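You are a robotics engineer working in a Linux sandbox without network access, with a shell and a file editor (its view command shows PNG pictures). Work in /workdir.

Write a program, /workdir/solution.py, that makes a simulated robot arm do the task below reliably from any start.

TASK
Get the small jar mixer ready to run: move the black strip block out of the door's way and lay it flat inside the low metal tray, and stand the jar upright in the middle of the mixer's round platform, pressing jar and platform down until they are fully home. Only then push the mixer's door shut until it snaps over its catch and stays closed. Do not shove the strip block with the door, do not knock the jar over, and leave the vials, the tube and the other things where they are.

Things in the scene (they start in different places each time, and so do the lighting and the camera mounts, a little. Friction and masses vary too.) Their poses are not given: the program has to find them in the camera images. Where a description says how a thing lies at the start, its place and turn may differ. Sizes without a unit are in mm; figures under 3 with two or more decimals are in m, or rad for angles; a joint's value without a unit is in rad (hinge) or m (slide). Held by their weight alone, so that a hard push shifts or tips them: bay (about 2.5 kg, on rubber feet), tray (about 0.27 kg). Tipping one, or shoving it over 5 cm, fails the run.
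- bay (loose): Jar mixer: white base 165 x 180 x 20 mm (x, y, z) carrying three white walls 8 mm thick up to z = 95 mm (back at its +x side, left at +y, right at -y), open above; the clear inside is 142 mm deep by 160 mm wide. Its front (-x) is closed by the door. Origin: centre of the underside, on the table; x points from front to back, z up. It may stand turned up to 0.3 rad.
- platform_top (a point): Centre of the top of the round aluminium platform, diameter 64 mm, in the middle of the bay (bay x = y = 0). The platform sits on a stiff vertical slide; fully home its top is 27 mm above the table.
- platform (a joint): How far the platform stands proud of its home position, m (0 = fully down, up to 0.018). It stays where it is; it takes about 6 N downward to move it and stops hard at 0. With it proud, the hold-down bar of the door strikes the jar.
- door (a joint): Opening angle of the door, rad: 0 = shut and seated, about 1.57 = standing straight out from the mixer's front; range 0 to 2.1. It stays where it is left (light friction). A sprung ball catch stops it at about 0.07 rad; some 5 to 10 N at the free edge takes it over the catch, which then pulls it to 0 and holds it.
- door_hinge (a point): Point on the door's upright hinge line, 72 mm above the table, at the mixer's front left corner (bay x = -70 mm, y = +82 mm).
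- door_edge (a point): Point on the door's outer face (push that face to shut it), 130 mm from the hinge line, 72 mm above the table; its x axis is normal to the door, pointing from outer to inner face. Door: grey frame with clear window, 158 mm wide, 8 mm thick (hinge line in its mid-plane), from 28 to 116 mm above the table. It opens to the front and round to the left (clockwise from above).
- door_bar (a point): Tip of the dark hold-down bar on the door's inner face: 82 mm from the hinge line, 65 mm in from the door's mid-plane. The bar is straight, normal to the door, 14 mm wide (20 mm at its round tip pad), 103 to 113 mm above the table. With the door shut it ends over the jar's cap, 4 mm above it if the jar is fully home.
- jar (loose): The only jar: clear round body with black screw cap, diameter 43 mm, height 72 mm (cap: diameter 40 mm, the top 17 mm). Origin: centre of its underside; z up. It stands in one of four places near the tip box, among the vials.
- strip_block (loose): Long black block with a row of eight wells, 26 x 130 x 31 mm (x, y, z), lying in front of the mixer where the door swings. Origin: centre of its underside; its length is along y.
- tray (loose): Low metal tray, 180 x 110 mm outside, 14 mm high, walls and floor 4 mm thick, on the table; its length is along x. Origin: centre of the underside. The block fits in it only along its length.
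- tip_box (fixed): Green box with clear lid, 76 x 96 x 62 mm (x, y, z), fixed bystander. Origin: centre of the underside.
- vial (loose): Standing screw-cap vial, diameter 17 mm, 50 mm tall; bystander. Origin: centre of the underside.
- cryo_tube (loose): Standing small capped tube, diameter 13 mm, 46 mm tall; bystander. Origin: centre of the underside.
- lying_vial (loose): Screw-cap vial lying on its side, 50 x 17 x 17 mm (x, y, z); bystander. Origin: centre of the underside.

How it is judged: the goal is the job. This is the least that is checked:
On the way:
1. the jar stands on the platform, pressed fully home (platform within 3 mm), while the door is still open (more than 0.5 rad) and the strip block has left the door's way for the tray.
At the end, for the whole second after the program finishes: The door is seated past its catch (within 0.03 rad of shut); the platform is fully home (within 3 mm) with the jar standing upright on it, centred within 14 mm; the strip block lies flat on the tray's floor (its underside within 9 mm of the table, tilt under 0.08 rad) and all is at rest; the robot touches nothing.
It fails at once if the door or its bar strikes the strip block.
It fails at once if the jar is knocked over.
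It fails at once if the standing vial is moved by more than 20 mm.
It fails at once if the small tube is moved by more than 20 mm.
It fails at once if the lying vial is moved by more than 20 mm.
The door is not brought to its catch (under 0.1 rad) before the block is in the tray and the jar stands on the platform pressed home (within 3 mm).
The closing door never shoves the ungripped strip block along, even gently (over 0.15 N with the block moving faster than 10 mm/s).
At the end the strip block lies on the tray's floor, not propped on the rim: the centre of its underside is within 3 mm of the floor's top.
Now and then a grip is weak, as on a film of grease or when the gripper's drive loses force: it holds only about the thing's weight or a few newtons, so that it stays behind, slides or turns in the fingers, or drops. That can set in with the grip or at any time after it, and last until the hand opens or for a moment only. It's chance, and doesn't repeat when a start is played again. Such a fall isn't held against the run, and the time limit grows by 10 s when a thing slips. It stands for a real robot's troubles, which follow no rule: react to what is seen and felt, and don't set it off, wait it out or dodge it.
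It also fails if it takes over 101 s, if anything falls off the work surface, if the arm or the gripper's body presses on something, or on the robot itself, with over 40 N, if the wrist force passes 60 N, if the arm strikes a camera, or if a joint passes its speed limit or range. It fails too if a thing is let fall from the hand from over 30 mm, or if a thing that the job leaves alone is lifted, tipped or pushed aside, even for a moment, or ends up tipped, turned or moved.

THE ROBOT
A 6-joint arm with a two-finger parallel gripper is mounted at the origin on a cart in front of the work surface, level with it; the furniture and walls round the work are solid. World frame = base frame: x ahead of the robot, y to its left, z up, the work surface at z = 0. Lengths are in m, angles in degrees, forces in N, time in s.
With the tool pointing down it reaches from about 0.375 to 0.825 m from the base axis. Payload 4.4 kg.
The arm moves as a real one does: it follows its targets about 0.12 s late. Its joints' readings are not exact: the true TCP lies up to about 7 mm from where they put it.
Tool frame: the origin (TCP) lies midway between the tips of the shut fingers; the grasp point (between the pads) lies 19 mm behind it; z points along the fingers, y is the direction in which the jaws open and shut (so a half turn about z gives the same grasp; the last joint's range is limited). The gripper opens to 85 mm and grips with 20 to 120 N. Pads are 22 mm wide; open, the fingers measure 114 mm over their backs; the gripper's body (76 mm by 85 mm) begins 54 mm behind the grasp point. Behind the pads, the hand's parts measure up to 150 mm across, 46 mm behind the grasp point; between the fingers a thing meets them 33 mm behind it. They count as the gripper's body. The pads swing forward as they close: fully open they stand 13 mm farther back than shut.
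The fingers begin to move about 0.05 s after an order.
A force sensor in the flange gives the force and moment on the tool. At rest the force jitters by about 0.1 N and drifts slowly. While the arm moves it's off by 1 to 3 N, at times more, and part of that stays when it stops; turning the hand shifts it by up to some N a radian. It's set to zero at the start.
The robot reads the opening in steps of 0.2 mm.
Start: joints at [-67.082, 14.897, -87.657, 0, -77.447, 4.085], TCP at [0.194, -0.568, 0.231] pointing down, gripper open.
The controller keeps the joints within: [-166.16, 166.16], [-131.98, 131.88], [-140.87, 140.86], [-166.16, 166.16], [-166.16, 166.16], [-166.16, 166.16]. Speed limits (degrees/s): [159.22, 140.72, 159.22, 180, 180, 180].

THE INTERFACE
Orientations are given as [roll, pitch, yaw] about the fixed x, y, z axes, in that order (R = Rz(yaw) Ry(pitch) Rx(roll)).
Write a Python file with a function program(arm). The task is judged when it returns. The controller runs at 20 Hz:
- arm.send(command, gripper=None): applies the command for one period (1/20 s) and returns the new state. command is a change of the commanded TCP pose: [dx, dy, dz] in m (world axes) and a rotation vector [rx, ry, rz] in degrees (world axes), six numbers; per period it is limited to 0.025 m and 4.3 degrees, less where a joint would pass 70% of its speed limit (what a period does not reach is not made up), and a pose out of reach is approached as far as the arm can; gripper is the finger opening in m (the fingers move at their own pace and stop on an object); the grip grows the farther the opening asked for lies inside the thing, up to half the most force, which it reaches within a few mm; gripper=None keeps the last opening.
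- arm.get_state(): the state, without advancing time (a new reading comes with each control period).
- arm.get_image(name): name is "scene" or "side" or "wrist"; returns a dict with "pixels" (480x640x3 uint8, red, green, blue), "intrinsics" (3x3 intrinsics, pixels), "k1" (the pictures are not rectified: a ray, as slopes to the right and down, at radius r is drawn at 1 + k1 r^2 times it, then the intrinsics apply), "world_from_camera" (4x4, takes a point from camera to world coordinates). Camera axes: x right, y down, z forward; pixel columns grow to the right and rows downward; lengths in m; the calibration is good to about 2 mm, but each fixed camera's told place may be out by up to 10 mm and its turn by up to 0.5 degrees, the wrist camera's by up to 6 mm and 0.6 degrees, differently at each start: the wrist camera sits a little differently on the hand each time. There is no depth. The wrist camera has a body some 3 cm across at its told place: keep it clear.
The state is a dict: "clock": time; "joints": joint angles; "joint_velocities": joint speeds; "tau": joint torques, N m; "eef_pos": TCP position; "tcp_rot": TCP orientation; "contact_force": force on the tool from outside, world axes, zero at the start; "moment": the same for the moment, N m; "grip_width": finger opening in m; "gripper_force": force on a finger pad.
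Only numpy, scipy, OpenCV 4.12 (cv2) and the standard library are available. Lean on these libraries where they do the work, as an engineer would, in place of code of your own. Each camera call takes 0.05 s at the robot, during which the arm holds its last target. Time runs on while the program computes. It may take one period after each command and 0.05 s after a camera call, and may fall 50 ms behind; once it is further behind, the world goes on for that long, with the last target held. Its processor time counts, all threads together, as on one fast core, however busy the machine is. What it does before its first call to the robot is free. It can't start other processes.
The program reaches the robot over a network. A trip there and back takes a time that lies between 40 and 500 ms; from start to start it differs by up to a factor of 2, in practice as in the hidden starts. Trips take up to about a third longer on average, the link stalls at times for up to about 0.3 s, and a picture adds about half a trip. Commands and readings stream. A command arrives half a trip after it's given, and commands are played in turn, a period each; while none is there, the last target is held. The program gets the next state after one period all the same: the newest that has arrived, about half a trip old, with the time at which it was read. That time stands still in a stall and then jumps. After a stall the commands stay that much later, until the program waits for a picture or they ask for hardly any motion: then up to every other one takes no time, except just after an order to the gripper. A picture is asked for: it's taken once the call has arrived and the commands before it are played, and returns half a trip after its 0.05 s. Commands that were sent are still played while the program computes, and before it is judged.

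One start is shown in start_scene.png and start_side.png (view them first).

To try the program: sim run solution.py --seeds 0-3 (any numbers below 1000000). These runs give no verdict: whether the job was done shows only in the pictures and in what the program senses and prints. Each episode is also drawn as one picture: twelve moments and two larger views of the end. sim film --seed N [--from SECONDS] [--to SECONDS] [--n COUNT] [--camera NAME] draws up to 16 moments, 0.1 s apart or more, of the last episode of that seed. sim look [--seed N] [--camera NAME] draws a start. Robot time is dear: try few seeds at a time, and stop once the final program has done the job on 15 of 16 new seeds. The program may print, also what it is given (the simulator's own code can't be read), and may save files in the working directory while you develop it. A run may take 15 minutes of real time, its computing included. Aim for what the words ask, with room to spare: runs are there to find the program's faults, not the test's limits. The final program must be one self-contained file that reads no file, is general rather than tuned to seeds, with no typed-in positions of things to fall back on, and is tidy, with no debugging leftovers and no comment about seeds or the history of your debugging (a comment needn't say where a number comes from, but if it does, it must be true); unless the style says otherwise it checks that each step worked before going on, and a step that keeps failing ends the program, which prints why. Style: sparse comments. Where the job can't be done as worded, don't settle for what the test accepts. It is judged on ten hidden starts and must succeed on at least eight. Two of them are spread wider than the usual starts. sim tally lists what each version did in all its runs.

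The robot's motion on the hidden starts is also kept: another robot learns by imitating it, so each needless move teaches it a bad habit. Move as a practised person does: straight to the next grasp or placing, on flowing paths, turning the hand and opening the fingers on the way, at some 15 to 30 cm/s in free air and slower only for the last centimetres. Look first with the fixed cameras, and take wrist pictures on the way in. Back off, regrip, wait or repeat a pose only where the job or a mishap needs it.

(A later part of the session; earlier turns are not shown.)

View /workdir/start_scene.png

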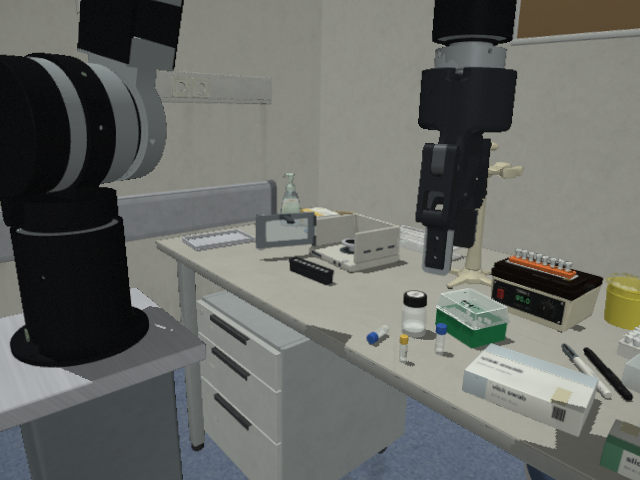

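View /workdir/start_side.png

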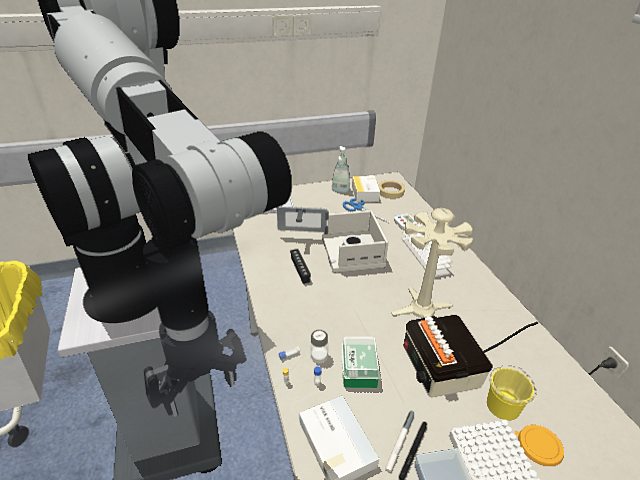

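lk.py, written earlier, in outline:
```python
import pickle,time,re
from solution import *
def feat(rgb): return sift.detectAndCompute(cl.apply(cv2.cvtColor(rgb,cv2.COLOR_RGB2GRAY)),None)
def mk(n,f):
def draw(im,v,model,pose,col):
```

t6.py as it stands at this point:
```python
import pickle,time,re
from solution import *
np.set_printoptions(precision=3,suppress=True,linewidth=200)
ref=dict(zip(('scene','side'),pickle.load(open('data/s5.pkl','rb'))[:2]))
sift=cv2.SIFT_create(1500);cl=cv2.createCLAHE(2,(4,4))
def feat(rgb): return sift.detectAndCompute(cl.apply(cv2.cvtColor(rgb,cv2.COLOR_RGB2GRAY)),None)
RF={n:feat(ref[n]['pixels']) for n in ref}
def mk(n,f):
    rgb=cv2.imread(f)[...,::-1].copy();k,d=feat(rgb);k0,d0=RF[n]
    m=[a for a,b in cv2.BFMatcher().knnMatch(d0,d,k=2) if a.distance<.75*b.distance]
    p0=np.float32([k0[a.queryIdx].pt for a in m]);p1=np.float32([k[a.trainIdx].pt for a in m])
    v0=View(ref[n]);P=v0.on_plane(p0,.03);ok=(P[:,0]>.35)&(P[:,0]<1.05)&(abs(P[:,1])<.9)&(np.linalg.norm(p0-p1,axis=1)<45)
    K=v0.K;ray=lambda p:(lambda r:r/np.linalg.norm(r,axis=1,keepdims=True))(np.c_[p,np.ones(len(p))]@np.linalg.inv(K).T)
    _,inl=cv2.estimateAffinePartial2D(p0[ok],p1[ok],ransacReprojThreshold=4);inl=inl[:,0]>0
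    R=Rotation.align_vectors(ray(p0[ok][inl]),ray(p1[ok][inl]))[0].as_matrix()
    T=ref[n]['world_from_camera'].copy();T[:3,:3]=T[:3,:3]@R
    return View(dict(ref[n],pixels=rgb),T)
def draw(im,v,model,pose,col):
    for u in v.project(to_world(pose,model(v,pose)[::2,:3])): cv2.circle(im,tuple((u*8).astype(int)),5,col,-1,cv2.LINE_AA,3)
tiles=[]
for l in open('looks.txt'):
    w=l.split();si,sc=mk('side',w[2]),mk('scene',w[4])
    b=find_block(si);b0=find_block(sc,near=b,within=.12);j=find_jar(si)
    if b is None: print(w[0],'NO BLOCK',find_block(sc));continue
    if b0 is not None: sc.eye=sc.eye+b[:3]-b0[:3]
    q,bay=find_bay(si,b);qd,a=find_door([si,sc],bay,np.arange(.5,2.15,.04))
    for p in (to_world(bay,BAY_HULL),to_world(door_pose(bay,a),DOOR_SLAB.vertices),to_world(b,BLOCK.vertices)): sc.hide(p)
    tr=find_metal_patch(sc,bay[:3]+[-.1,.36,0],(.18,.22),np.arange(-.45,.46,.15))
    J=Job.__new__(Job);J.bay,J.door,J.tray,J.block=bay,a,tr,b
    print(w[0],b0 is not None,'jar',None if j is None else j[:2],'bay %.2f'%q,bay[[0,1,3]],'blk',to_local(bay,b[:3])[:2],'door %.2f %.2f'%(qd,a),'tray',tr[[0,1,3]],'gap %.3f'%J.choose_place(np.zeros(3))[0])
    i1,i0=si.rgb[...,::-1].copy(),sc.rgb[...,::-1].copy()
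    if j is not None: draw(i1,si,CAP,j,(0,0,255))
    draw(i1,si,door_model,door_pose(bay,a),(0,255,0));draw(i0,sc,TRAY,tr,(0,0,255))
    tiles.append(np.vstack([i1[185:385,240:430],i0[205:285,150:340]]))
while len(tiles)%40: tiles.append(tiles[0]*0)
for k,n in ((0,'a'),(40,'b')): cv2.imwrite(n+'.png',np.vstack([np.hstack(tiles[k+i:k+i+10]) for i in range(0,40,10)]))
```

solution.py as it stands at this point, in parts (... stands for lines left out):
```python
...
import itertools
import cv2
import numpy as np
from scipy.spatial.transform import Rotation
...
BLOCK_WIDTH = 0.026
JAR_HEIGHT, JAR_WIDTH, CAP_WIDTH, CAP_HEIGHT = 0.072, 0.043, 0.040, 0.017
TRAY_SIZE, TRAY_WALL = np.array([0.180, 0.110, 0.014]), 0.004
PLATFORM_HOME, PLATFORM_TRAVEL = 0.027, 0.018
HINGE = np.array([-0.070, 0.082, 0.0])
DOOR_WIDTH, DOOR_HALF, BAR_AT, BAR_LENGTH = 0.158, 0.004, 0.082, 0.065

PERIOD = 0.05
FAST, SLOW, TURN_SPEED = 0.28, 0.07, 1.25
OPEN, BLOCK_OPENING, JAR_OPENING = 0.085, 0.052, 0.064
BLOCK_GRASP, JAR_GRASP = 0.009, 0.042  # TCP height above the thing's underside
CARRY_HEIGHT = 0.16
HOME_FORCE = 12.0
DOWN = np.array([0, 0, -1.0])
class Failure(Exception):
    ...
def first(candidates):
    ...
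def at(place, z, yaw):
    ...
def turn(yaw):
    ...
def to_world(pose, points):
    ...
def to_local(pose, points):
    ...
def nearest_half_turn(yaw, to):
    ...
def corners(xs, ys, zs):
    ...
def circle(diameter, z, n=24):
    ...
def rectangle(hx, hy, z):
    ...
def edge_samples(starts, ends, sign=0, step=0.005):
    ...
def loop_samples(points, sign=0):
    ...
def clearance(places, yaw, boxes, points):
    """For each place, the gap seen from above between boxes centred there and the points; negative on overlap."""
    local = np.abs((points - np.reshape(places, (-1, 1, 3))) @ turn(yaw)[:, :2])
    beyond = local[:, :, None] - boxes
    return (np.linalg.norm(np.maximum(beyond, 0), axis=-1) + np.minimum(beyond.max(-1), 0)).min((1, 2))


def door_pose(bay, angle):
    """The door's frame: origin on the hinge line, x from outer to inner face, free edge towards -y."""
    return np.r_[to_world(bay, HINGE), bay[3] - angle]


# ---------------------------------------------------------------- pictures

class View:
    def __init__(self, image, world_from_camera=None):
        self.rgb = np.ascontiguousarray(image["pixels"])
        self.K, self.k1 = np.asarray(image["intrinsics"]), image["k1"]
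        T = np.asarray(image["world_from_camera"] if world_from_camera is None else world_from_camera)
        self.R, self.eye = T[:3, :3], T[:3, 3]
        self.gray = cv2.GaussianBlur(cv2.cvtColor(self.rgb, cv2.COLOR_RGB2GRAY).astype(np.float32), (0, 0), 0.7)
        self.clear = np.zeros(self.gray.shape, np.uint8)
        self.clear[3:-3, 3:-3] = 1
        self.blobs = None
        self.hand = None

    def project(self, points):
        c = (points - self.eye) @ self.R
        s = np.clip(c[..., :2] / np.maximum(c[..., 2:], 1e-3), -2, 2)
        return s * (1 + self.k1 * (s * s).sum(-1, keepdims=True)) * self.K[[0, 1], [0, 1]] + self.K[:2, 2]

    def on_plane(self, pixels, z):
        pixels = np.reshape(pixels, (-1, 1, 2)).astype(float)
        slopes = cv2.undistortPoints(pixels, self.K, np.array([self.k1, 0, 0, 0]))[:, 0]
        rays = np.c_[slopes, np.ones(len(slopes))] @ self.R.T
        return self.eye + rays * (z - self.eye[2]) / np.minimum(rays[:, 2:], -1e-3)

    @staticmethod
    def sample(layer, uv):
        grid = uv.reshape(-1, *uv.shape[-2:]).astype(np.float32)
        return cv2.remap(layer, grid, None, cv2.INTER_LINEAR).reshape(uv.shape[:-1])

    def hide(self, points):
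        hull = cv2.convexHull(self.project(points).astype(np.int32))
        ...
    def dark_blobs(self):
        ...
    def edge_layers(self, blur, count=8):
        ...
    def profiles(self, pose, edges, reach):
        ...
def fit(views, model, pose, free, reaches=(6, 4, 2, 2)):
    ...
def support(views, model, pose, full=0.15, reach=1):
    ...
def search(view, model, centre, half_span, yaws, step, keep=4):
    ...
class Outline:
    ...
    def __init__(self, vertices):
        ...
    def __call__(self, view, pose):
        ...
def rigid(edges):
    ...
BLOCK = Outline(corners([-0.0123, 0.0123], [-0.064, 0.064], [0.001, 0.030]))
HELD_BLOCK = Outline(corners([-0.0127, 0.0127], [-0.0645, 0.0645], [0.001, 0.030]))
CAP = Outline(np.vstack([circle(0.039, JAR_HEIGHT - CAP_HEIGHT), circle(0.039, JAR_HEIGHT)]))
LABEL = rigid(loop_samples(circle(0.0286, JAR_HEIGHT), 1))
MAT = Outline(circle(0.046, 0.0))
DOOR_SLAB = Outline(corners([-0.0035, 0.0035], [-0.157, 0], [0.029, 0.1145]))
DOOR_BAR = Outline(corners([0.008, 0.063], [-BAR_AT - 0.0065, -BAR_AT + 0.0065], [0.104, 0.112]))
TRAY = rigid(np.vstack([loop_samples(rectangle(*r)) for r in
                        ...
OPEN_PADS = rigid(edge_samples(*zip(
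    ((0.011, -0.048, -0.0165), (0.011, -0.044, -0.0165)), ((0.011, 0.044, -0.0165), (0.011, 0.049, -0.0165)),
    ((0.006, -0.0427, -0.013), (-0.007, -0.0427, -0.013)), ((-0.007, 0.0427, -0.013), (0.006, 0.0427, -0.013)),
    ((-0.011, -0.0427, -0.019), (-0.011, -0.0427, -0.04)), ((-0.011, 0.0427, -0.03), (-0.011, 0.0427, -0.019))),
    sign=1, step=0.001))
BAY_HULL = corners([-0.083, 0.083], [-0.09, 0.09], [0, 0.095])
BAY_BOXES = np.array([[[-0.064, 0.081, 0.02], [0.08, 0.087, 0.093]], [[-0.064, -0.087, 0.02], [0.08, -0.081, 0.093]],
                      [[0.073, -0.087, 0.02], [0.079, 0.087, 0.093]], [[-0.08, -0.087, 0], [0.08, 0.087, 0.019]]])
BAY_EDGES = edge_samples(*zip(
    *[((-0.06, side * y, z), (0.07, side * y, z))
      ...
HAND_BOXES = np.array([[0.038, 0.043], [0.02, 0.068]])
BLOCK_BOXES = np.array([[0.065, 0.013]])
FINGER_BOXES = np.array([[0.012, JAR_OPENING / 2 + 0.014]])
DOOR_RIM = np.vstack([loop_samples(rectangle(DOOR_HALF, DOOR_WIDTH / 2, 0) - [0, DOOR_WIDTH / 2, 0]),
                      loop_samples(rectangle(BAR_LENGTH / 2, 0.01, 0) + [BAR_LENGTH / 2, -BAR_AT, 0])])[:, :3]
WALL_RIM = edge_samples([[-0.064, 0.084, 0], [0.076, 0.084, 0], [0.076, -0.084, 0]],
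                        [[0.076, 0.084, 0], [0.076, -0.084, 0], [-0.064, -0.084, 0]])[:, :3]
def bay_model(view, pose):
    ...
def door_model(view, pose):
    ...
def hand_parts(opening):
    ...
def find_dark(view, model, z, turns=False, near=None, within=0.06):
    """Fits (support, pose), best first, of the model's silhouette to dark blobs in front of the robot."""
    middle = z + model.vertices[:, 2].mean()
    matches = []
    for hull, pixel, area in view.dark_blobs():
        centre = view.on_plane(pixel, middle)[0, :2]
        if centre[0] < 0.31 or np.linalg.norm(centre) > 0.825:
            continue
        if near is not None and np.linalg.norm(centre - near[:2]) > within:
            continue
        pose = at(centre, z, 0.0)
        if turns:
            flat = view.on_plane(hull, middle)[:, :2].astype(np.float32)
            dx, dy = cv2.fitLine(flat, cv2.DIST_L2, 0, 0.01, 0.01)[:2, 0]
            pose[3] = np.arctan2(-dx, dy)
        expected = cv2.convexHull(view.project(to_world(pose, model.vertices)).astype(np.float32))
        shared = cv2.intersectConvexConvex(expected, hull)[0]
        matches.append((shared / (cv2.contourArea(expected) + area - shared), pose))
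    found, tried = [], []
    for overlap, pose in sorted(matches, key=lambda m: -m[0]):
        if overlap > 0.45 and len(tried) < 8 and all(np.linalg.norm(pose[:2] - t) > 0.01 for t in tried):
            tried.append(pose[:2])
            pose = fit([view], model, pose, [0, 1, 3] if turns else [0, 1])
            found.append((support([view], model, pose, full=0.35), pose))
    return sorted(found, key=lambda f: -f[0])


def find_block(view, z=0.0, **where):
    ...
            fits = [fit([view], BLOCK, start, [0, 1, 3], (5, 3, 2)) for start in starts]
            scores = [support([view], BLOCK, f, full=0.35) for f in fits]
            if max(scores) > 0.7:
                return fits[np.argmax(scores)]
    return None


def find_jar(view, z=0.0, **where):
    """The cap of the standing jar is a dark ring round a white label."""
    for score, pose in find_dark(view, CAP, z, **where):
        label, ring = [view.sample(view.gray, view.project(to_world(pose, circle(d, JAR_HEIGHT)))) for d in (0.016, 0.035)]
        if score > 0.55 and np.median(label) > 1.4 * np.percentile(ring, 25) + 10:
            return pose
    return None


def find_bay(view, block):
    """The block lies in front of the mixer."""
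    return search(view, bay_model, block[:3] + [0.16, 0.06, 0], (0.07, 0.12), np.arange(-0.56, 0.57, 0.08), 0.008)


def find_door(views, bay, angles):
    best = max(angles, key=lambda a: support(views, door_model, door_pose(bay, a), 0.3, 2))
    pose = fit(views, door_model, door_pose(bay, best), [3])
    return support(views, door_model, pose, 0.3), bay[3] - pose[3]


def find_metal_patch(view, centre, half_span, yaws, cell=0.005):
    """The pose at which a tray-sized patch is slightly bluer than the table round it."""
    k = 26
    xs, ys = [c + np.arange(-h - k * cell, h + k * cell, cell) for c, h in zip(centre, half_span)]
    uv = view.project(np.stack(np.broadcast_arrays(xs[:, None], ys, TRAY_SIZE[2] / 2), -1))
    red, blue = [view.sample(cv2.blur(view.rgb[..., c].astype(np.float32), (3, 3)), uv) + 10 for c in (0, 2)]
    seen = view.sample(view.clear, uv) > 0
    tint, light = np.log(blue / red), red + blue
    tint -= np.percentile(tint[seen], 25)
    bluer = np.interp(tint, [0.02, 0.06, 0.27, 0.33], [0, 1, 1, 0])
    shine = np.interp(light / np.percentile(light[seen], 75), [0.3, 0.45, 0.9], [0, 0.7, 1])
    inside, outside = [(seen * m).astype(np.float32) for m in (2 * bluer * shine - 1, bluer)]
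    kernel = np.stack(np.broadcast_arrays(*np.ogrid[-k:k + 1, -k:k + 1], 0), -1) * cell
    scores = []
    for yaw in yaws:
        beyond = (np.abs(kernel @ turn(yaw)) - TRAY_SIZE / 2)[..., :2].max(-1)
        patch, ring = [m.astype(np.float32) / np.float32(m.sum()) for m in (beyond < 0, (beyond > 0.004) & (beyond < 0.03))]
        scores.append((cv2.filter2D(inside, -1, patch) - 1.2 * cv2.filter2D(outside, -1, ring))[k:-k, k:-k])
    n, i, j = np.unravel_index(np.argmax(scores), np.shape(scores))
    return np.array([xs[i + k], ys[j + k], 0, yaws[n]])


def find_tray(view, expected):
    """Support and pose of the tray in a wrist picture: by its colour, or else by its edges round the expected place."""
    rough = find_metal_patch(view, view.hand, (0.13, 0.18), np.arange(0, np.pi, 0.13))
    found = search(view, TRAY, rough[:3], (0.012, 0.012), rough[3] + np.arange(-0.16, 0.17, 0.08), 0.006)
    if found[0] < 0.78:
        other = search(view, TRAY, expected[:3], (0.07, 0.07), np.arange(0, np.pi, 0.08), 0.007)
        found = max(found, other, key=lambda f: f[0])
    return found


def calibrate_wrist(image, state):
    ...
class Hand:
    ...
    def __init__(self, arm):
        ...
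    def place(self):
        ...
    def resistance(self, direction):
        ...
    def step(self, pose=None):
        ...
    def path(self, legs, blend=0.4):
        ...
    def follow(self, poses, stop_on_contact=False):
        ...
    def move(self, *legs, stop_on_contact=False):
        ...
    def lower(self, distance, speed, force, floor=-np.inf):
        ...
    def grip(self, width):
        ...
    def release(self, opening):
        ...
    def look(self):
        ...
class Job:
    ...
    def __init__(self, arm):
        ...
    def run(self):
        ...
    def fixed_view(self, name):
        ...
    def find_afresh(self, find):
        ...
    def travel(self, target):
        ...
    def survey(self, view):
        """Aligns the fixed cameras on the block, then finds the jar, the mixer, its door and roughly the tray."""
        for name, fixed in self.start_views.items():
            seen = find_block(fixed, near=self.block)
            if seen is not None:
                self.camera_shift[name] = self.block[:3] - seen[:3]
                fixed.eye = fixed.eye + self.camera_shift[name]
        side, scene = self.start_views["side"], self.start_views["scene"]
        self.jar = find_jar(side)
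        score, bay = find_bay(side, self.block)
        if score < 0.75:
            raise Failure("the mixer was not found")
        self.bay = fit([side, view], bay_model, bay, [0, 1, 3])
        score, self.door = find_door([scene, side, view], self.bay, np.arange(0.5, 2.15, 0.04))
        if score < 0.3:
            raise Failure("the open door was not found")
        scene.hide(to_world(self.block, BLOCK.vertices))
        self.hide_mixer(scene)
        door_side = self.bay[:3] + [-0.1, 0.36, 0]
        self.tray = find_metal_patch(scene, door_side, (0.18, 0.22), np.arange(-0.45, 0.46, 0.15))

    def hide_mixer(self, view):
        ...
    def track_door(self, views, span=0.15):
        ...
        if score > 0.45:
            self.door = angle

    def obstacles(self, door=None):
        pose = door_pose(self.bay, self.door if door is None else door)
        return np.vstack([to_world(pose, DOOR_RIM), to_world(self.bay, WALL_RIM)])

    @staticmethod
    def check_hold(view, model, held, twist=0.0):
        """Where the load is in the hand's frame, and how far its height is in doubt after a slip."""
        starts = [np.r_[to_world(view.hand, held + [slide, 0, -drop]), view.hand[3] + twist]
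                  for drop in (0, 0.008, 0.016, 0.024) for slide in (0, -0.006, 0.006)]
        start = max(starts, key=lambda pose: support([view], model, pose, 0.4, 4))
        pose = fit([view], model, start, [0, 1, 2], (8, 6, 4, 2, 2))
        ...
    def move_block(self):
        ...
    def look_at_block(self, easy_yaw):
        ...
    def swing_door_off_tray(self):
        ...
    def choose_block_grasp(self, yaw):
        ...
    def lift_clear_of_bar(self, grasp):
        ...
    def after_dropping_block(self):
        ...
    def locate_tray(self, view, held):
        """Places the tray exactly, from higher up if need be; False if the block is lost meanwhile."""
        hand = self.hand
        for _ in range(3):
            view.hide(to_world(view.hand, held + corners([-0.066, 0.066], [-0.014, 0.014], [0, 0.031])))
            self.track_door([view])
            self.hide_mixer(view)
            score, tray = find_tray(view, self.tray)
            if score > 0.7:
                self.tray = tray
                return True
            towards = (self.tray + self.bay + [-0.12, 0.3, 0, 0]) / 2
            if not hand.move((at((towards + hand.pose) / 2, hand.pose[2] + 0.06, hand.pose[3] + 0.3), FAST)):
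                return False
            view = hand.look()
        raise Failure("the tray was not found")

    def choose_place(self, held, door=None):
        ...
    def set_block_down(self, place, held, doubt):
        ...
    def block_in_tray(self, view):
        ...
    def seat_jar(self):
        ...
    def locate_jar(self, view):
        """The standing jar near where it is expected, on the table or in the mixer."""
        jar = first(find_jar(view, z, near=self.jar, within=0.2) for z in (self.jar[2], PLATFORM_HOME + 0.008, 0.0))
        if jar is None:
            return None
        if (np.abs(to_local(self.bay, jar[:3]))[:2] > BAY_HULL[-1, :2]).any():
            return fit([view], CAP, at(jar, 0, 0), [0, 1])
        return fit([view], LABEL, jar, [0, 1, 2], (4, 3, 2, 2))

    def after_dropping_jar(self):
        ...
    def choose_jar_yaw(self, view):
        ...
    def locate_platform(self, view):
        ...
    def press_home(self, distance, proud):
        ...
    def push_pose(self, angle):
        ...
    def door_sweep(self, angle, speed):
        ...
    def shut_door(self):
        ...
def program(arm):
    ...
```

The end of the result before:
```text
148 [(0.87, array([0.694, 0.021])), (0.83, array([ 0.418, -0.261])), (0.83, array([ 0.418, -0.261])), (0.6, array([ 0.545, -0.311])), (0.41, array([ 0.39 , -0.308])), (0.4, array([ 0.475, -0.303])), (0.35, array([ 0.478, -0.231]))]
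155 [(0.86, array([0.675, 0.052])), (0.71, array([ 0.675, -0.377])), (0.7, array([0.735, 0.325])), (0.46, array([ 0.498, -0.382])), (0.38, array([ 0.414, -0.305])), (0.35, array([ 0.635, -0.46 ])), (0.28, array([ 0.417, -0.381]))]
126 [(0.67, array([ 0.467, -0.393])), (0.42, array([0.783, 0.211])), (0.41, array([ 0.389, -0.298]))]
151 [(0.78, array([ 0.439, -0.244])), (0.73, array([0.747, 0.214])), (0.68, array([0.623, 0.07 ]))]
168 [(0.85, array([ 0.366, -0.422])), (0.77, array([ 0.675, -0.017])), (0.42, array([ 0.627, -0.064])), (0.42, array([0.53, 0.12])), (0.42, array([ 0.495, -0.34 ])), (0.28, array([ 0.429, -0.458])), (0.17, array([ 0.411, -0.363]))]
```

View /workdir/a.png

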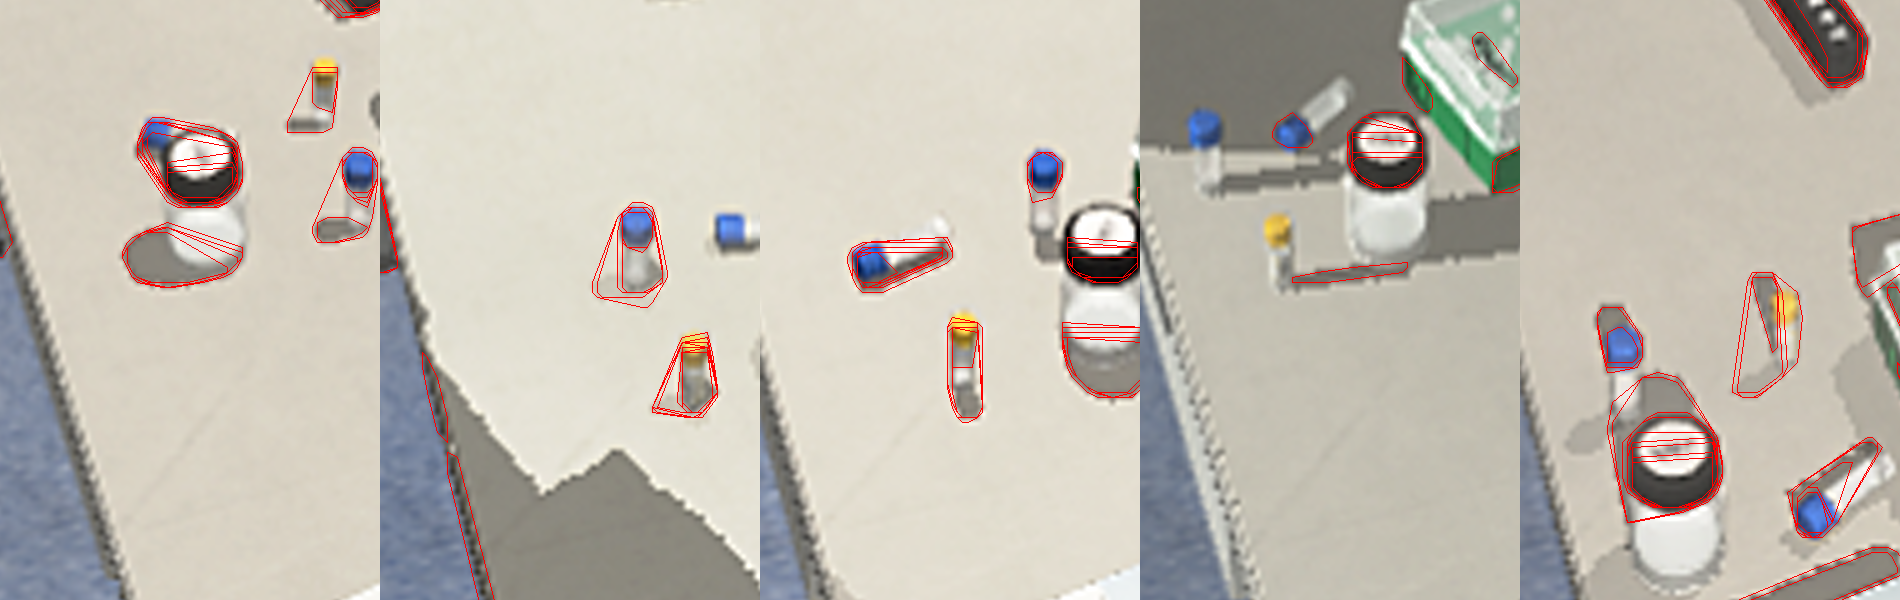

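```bash
cd /workdir; python3 - <<'E'
s=open('solution.py').read()
a=s.index("def find_jar(");b=s.index("def find_bay")
s=s[:a]+'''def find_jar(view, z=0.0, area=WORK_AREA, cell=0.002):
    """The cap of the standing jar is a dark ring round a white label."""
    places, uv = view.plan(area, z + JAR_HEIGHT, cell)
    radius = cell * np.hypot(*np.ogrid[-10:11, -10:11])
    label, ring = radius < 0.012, (radius > 0.0155) & (radius < 0.019)
    contrast = cv2.filter2D(np.log(view.sample(view.gray, uv) + 20), -1, label / label.sum() - ring / ring.sum())
    contrast *= view.sample(view.clear, uv)
    peaks = np.argwhere((contrast > 0.1) & (contrast == cv2.dilate(contrast, np.ones((11, 11)))))
    found = []
    for i, j in sorted(peaks, key=lambda p: -contrast[tuple(p)])[:6]:
        pose = fit([view], lambda *a: np.vstack([CAP(*a), LABEL(*a)]), at(places[i, j], z, 0), [0, 1], (3, 2, 2))
        found.append((support([view], CAP, pose, 0.35) * support([view], LABEL, pose, 0.35), pose))
    score, pose = max(found, key=lambda f: f[0], default=(0, None))
    return pose if score > 0.4 else None


'''+s[b:]
a=s.index("def find_metal_patch");b=s.index("    red, blue")
s=s[:a]+'''def find_metal_patch(view, area, yaws, cell=0.005):
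    """The pose, centred in the area, at which a tray-sized patch is slightly bluer than the table round it."""
    k = 26
    places, uv = view.plan(area + [[-k * cell], [k * cell]], TRAY_SIZE[2] / 2, cell)
'''+s[b:]
s=s.replace("    seen = view.sample(view.clear, uv) > 0\n    tint, light","    on_table = ((places[..., :2] > WORK_AREA[0]) & (places[..., :2] < WORK_AREA[1])).all(-1)\n    seen = on_table & (view.sample(view.clear, uv) > 0)\n    tint, light")
s=s.replace("(2 * bluer * shine - 1, bluer)]","(2 * bluer * shine - 1, bluer)]\n    inside[~on_table] = -1")
s=s.replace("return np.array([xs[i + k], ys[j + k], 0, yaws[n]])","return at(places[i + k, j + k], 0, yaws[n])")
s=s.replace("find_metal_patch(view, view.hand, (0.13, 0.18),","find_metal_patch(view, around(view.hand, 0.13, 0.18),")
s=s.replace('''        door_side = self.bay[:3] + [-0.1, 0.36, 0]
        self.tray = find_metal_patch(scene, door_side, (0.18, 0.22), np.arange(-0.45, 0.46, 0.15))''','''        self.tray = find_metal_patch(scene, beyond_door(self.bay), np.arange(-0.45, 0.46, 0.15))''')
s=s.replace("def door_pose",'''def around(place, hx, hy):
    return place[:2] + np.array([[-hx, -hy], [hx, hy]])


def beyond_door(bay):
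    """The part of the work area on the hinge side of the mixer."""
    return np.array([[WORK_AREA[0, 0] + 0.05, bay[1] + 0.14], [bay[0] + 0.03, WORK_AREA[1, 1] - 0.04]])


def door_pose''')
s=s.replace("PERIOD = 0.05","WORK_AREA = np.array([[0.31, -0.55], [0.82, 0.48]])  # lowest and highest x, y that are searched\n\nPERIOD = 0.05")
s=s.replace("if centre[0] < 0.31 or np.linalg.norm(centre) > 0.825:","if (centre < WORK_AREA[0]).any() or (centre > WORK_AREA[1]).any():").replace("to dark blobs in front of the robot","to dark blobs in the work area")
s=s.replace("    @staticmethod\n    def sample",'''    def plan(self, area, z, cell):
        """A level grid of places over the area, and their pixels."""
        xs, ys = [np.arange(low, high, cell) for low, high in area.T]
        places = np.stack(np.broadcast_arrays(xs[:, None], ys, z), -1)
        return places, self.project(places)

    @staticmethod
    def sample''')
s=s.replace("find_jar(view, z, near=self.jar, within=0.2)","find_jar(view, z, around(self.jar, 0.15, 0.2))")
s=s.replace("if score < 0.75:\n            raise Failure(\"the mixer","if score < 0.6:\n            raise Failure(\"the mixer")
s=s.replace("np.arange(0.5, 2.15, 0.04)","np.arange(1.15, 2.15, 0.04)").replace("if score < 0.3:","if score < 0.2:")
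s=s.replace("towards = (self.tray + self.bay + [-0.12, 0.3, 0, 0]) / 2\n            if not hand.move((at((towards + hand.pose) / 2, hand.pose[2] + 0.06, hand.pose[3] + 0.3), FAST)):","towards = (beyond_door(self.bay).mean(0) + hand.pose[:2]) / 2\n            if not hand.move((at(towards, hand.pose[2] + 0.06, hand.pose[3] + 0.3), FAST)):")
open('solution.py','w').write(s)
E
cat > t7.py <<'E'
from lk import *
tiles=[];t=0
for s,(si,sc) in L.items():
    b=find_block(si);b0=find_block(sc,near=b,within=.12);t0=time.process_time();j=find_jar(si);t+=time.process_time()-t0
    sc.eye=sc.eye+b[:3]-b0[:3];j2=find_jar(sc)
    q,bay=find_bay(si,b);qd,a=find_door([si,sc],bay,np.arange(1.15,2.15,.04))
    for p in (to_world(bay,BAY_HULL),to_world(door_pose(bay,a),DOOR_SLAB.vertices),to_world(b,BLOCK.vertices)): sc.hide(p)
    tr=find_metal_patch(sc,beyond_door(bay),np.arange(-.45,.46,.15))
    J=Job.__new__(Job);J.bay,J.door,J.tray,J.block=bay,a,tr,b;g=J.choose_place(np.zeros(3))[0]
    js=0 if j is None else support([si],CAP,j,.35)*support([si],LABEL,j,.35)
    if js<.6 or g<.03 or qd<.45 or (j2 is not None and np.linalg.norm(j-j2)>.04): print(s,'jar',j,round(js,2),j2,'door %.2f %.2f'%(qd,a),'tray',tr[[0,1,3]],'gap %.3f'%g)
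    i1,i0=si.rgb[...,::-1].copy(),sc.rgb[...,::-1].copy()
    if j is not None: draw(i1,si,CAP,j,(0,0,255))
    draw(i1,si,door_model,door_pose(bay,a),(0,255,0));draw(i0,sc,TRAY,tr,(0,0,255));draw(i1,si,TRAY,tr,(255,0,0))
    tiles.append(np.vstack([i1[185:385,240:430],i0[205:285,150:340]]))
print(t/80)
for k,n in ((0,'a'),(40,'b')): cv2.imwrite(n+'.png',np.vstack([np.hstack(tiles[k+i:k+i+10]) for i in range(0,40,10)]))
E
python3 t7.py
cat > t8.py <<'E'
from solution import *
import pickle,glob
np.set_printoptions(precision=4,suppress=True,linewidth=200)
for f in sorted(glob.glob('data/run*.pkl')):
    ims,log,s0=pickle.load(open(f,'rb'));told,true=calibrate_wrist(ims[0],s0);out=[]
    for im in ims[3:]:
        if im['name']!='wrist': continue
        T=im['world_from_camera']@np.linalg.inv(told);v=View(im,T@true);v.hand=np.r_[T[:3,3],0];w=im['state']['grip_width']
        for p in hand_parts(w): v.hide(p@T[:3,:3].T+T[:3,3])
        if abs(w-.064)<.002:
            z=0 if T[1,3]<-.13 else .027
            j=find_jar(v,z,around(v.hand,.15,.2));out.append(('jar',None if j is None else round(float(support([v],CAP,j,.35)*support([v],LABEL,j,.35)),2)))
        if abs(w-.025)<.002:
            v.hide(to_world(np.r_[T[:3,3],np.arctan2(T[1,0],T[0,0])],[0,0,-.011]+corners([-0.066, 0.066], [-0.014, 0.014], [0, 0.031])))
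            q,t=find_tray(v,v.hand);q2,t2=search(v,TRAY,at(v.hand,0,0)[:3],(.07,.07),np.arange(0,np.pi,.08),.007);out.append((round(float(q),2),t,round(float(q2),2),t2))
    print(f,out)
E
python3 t8.py
```

View /workdir/a.png

View /workdir/b.png

```text
100 jar [ 0.429 -0.309  0.     0.   ] 0.84 [ 0.429 -0.282  0.     0.   ] door 0.71 1.94 tray [0.5  0.22 0.15] gap -0.019
102 jar [ 0.371 -0.369  0.     0.   ] 0.92 [ 0.375 -0.346  0.     0.   ] door 0.39 1.72 tray [ 0.51   0.328 -0.3  ] gap 0.062
109 jar [ 0.455 -0.191  0.     0.   ] 0.79 [ 0.463 -0.168  0.     0.   ] door 0.51 1.77 tray [ 0.43   0.312 -0.15 ] gap 0.030
117 jar [ 0.394 -0.383  0.     0.   ] 0.89 [ 0.393 -0.37   0.     0.   ] door 0.39 1.67 tray [0.45  0.325 0.3  ] gap 0.157
118 jar [ 0.446 -0.255  0.     0.   ] 0.91 [ 0.448 -0.222  0.     0.   ] door 0.59 1.80 tray [ 0.425  0.241 -0.   ] gap 0.016
124 jar None 0 [ 0.533 -0.331  0.     0.   ] door 0.30 1.26 tray [ 0.48   0.428 -0.   ] gap 0.130
128 jar [ 0.445 -0.25   0.     0.   ] 0.84 [ 0.449 -0.236  0.     0.   ] door 0.73 1.43 tray [0.49  0.228 0.15 ] gap 0.023
136 jar [ 0.482 -0.368  0.     0.   ] 0.95 [ 0.487 -0.349  0.     0.   ] door 0.55 1.65 tray [ 0.565  0.233 -0.   ] gap 0.027
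143 jar [ 0.484 -0.176  0.     0.   ] 0.87 [ 0.479 -0.172  0.     0.   ] door 0.68 1.73 tray [0.575 0.212 0.15 ] gap 0.030
145 jar [ 0.48  -0.268  0.     0.   ] 0.78 [ 0.475 -0.246  0.     0.   ] door 0.48 1.58 tray [0.52  0.252 0.15 ] gap 0.027
160 jar [ 0.4   -0.296  0.     0.   ] 0.96 [ 0.409 -0.234  0.     0.   ] door 0.66 1.75 tray [0.47  0.356 0.15 ] gap 0.194
161 jar [ 0.373 -0.294  0.     0.   ] 0.85 [ 0.376 -0.246  0.     0.   ] door 0.50 1.64 tray [0.48  0.363 0.15 ] gap 0.231
171 jar [ 0.399 -0.297  0.     0.   ] 0.91 [ 0.399 -0.277  0.     0.   ] door 0.59 1.86 tray [ 0.58   0.298 -0.   ] gap 0.027
172 jar [ 0.458 -0.411  0.     0.   ] 0.96 [ 0.457 -0.396  0.     0.   ] door 0.82 1.66 tray [0.445 0.27  0.3  ] gap 0.029
174 jar [ 0.456 -0.374  0.     0.   ] 0.94 [ 0.455 -0.35   0.     0.   ] door 0.69 1.45 tray [0.41  0.303 0.3  ] gap 0.027
0.03252859746249966
data/run10.pkl [(0.89, array([0.4517, 0.264 , 0.    , 0.1558]), 0.92, array([0.4517, 0.2638, 0.    , 0.1464])), ('jar', 0.99), ('jar', 1.0)]
data/run11.pkl [(0.88, array([0.588 , 0.3224, 0.    , 3.0423]), 0.89, array([0.588 , 0.323 , 0.    , 3.0496])), ('jar', 1.0), ('jar', 1.0)]
data/run12.pkl [(0.97, array([0.4712, 0.4067, 0.    , 3.0199]), 0.97, array([0.4697, 0.4068, 0.    , 3.0207])), (0.94, array([0.4741, 0.4096, 0.    , 3.0048]), 0.9, array([0.474 , 0.4086, 0.    , 3.0219])), ('jar', 1.0), ('jar', 1.0)]
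data/run13.pkl [(0.98, array([0.539 , 0.2617, 0.    , 3.1125]), 0.95, array([0.5384, 0.2628, 0.    , 3.093 ])), ('jar', 1.0), ('jar', 1.0)]
data/run14.pkl [(0.8, array([0.5306, 0.2951, 0.    , 0.1224]), 0.82, array([0.5305, 0.2947, 0.    , 0.1283])), ('jar', 1.0), ('jar', 0.97)]
data/run15.pkl [(0.91, array([0.4396, 0.3769, 0.    , 0.2063]), 0.91, array([0.4386, 0.3776, 0.    , 0.2268])), ('jar', 1.0), ('jar', 0.96)]
data/run16.pkl [(0.88, array([0.5829, 0.3234, 0.    , 0.0959]), 0.88, array([0.5827, 0.3259, 0.    , 0.0979])), ('jar', 0.98), ('jar', 0.93)]
data/run17.pkl [(0.89, array([0.5961, 0.2218, 0.    , 0.2494]), 0.91, array([0.5965, 0.2211, 0.    , 0.2335])), ('jar', 1.0), ('jar', 1.0)]
data/run5.pkl [(0.89, array([0.4855, 0.3938, 0.    , 0.2062]), 0.88, array([0.4843, 0.394 , 0.    , 0.2329])), ('jar', 1.0), ('jar', 1.0)]
data/run6.pkl [(0.91, array([0.468 , 0.2265, 0.    , 0.246 ]), 0.91, array([0.4675, 0.2274, 0.    , 0.2302])), ('jar', 1.0), ('jar', 1.0)]
data/run7.pkl [(0.92, array([ 0.5345,  0.3441,  0.    , -0.0163]), 0.96, array([ 0.5347,  0.3427,  0.    , -0.0238])), ('jar', 1.0), ('jar', 1.0)]
data/run8.pkl [(0.94, array([0.4968, 0.3398, 0.    , 2.9896]), 0.91, array([0.4987, 0.3419, 0.    , 2.9875])), ('jar', 1.0), ('jar', 1.0)]
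data/run9.pkl [(0.9, array([0.5818, 0.3607, 0.    , 0.1562]), 0.9, array([0.5819, 0.3598, 0.    , 0.1615])), ('jar', 0.98), ('jar', 0.97)]
```

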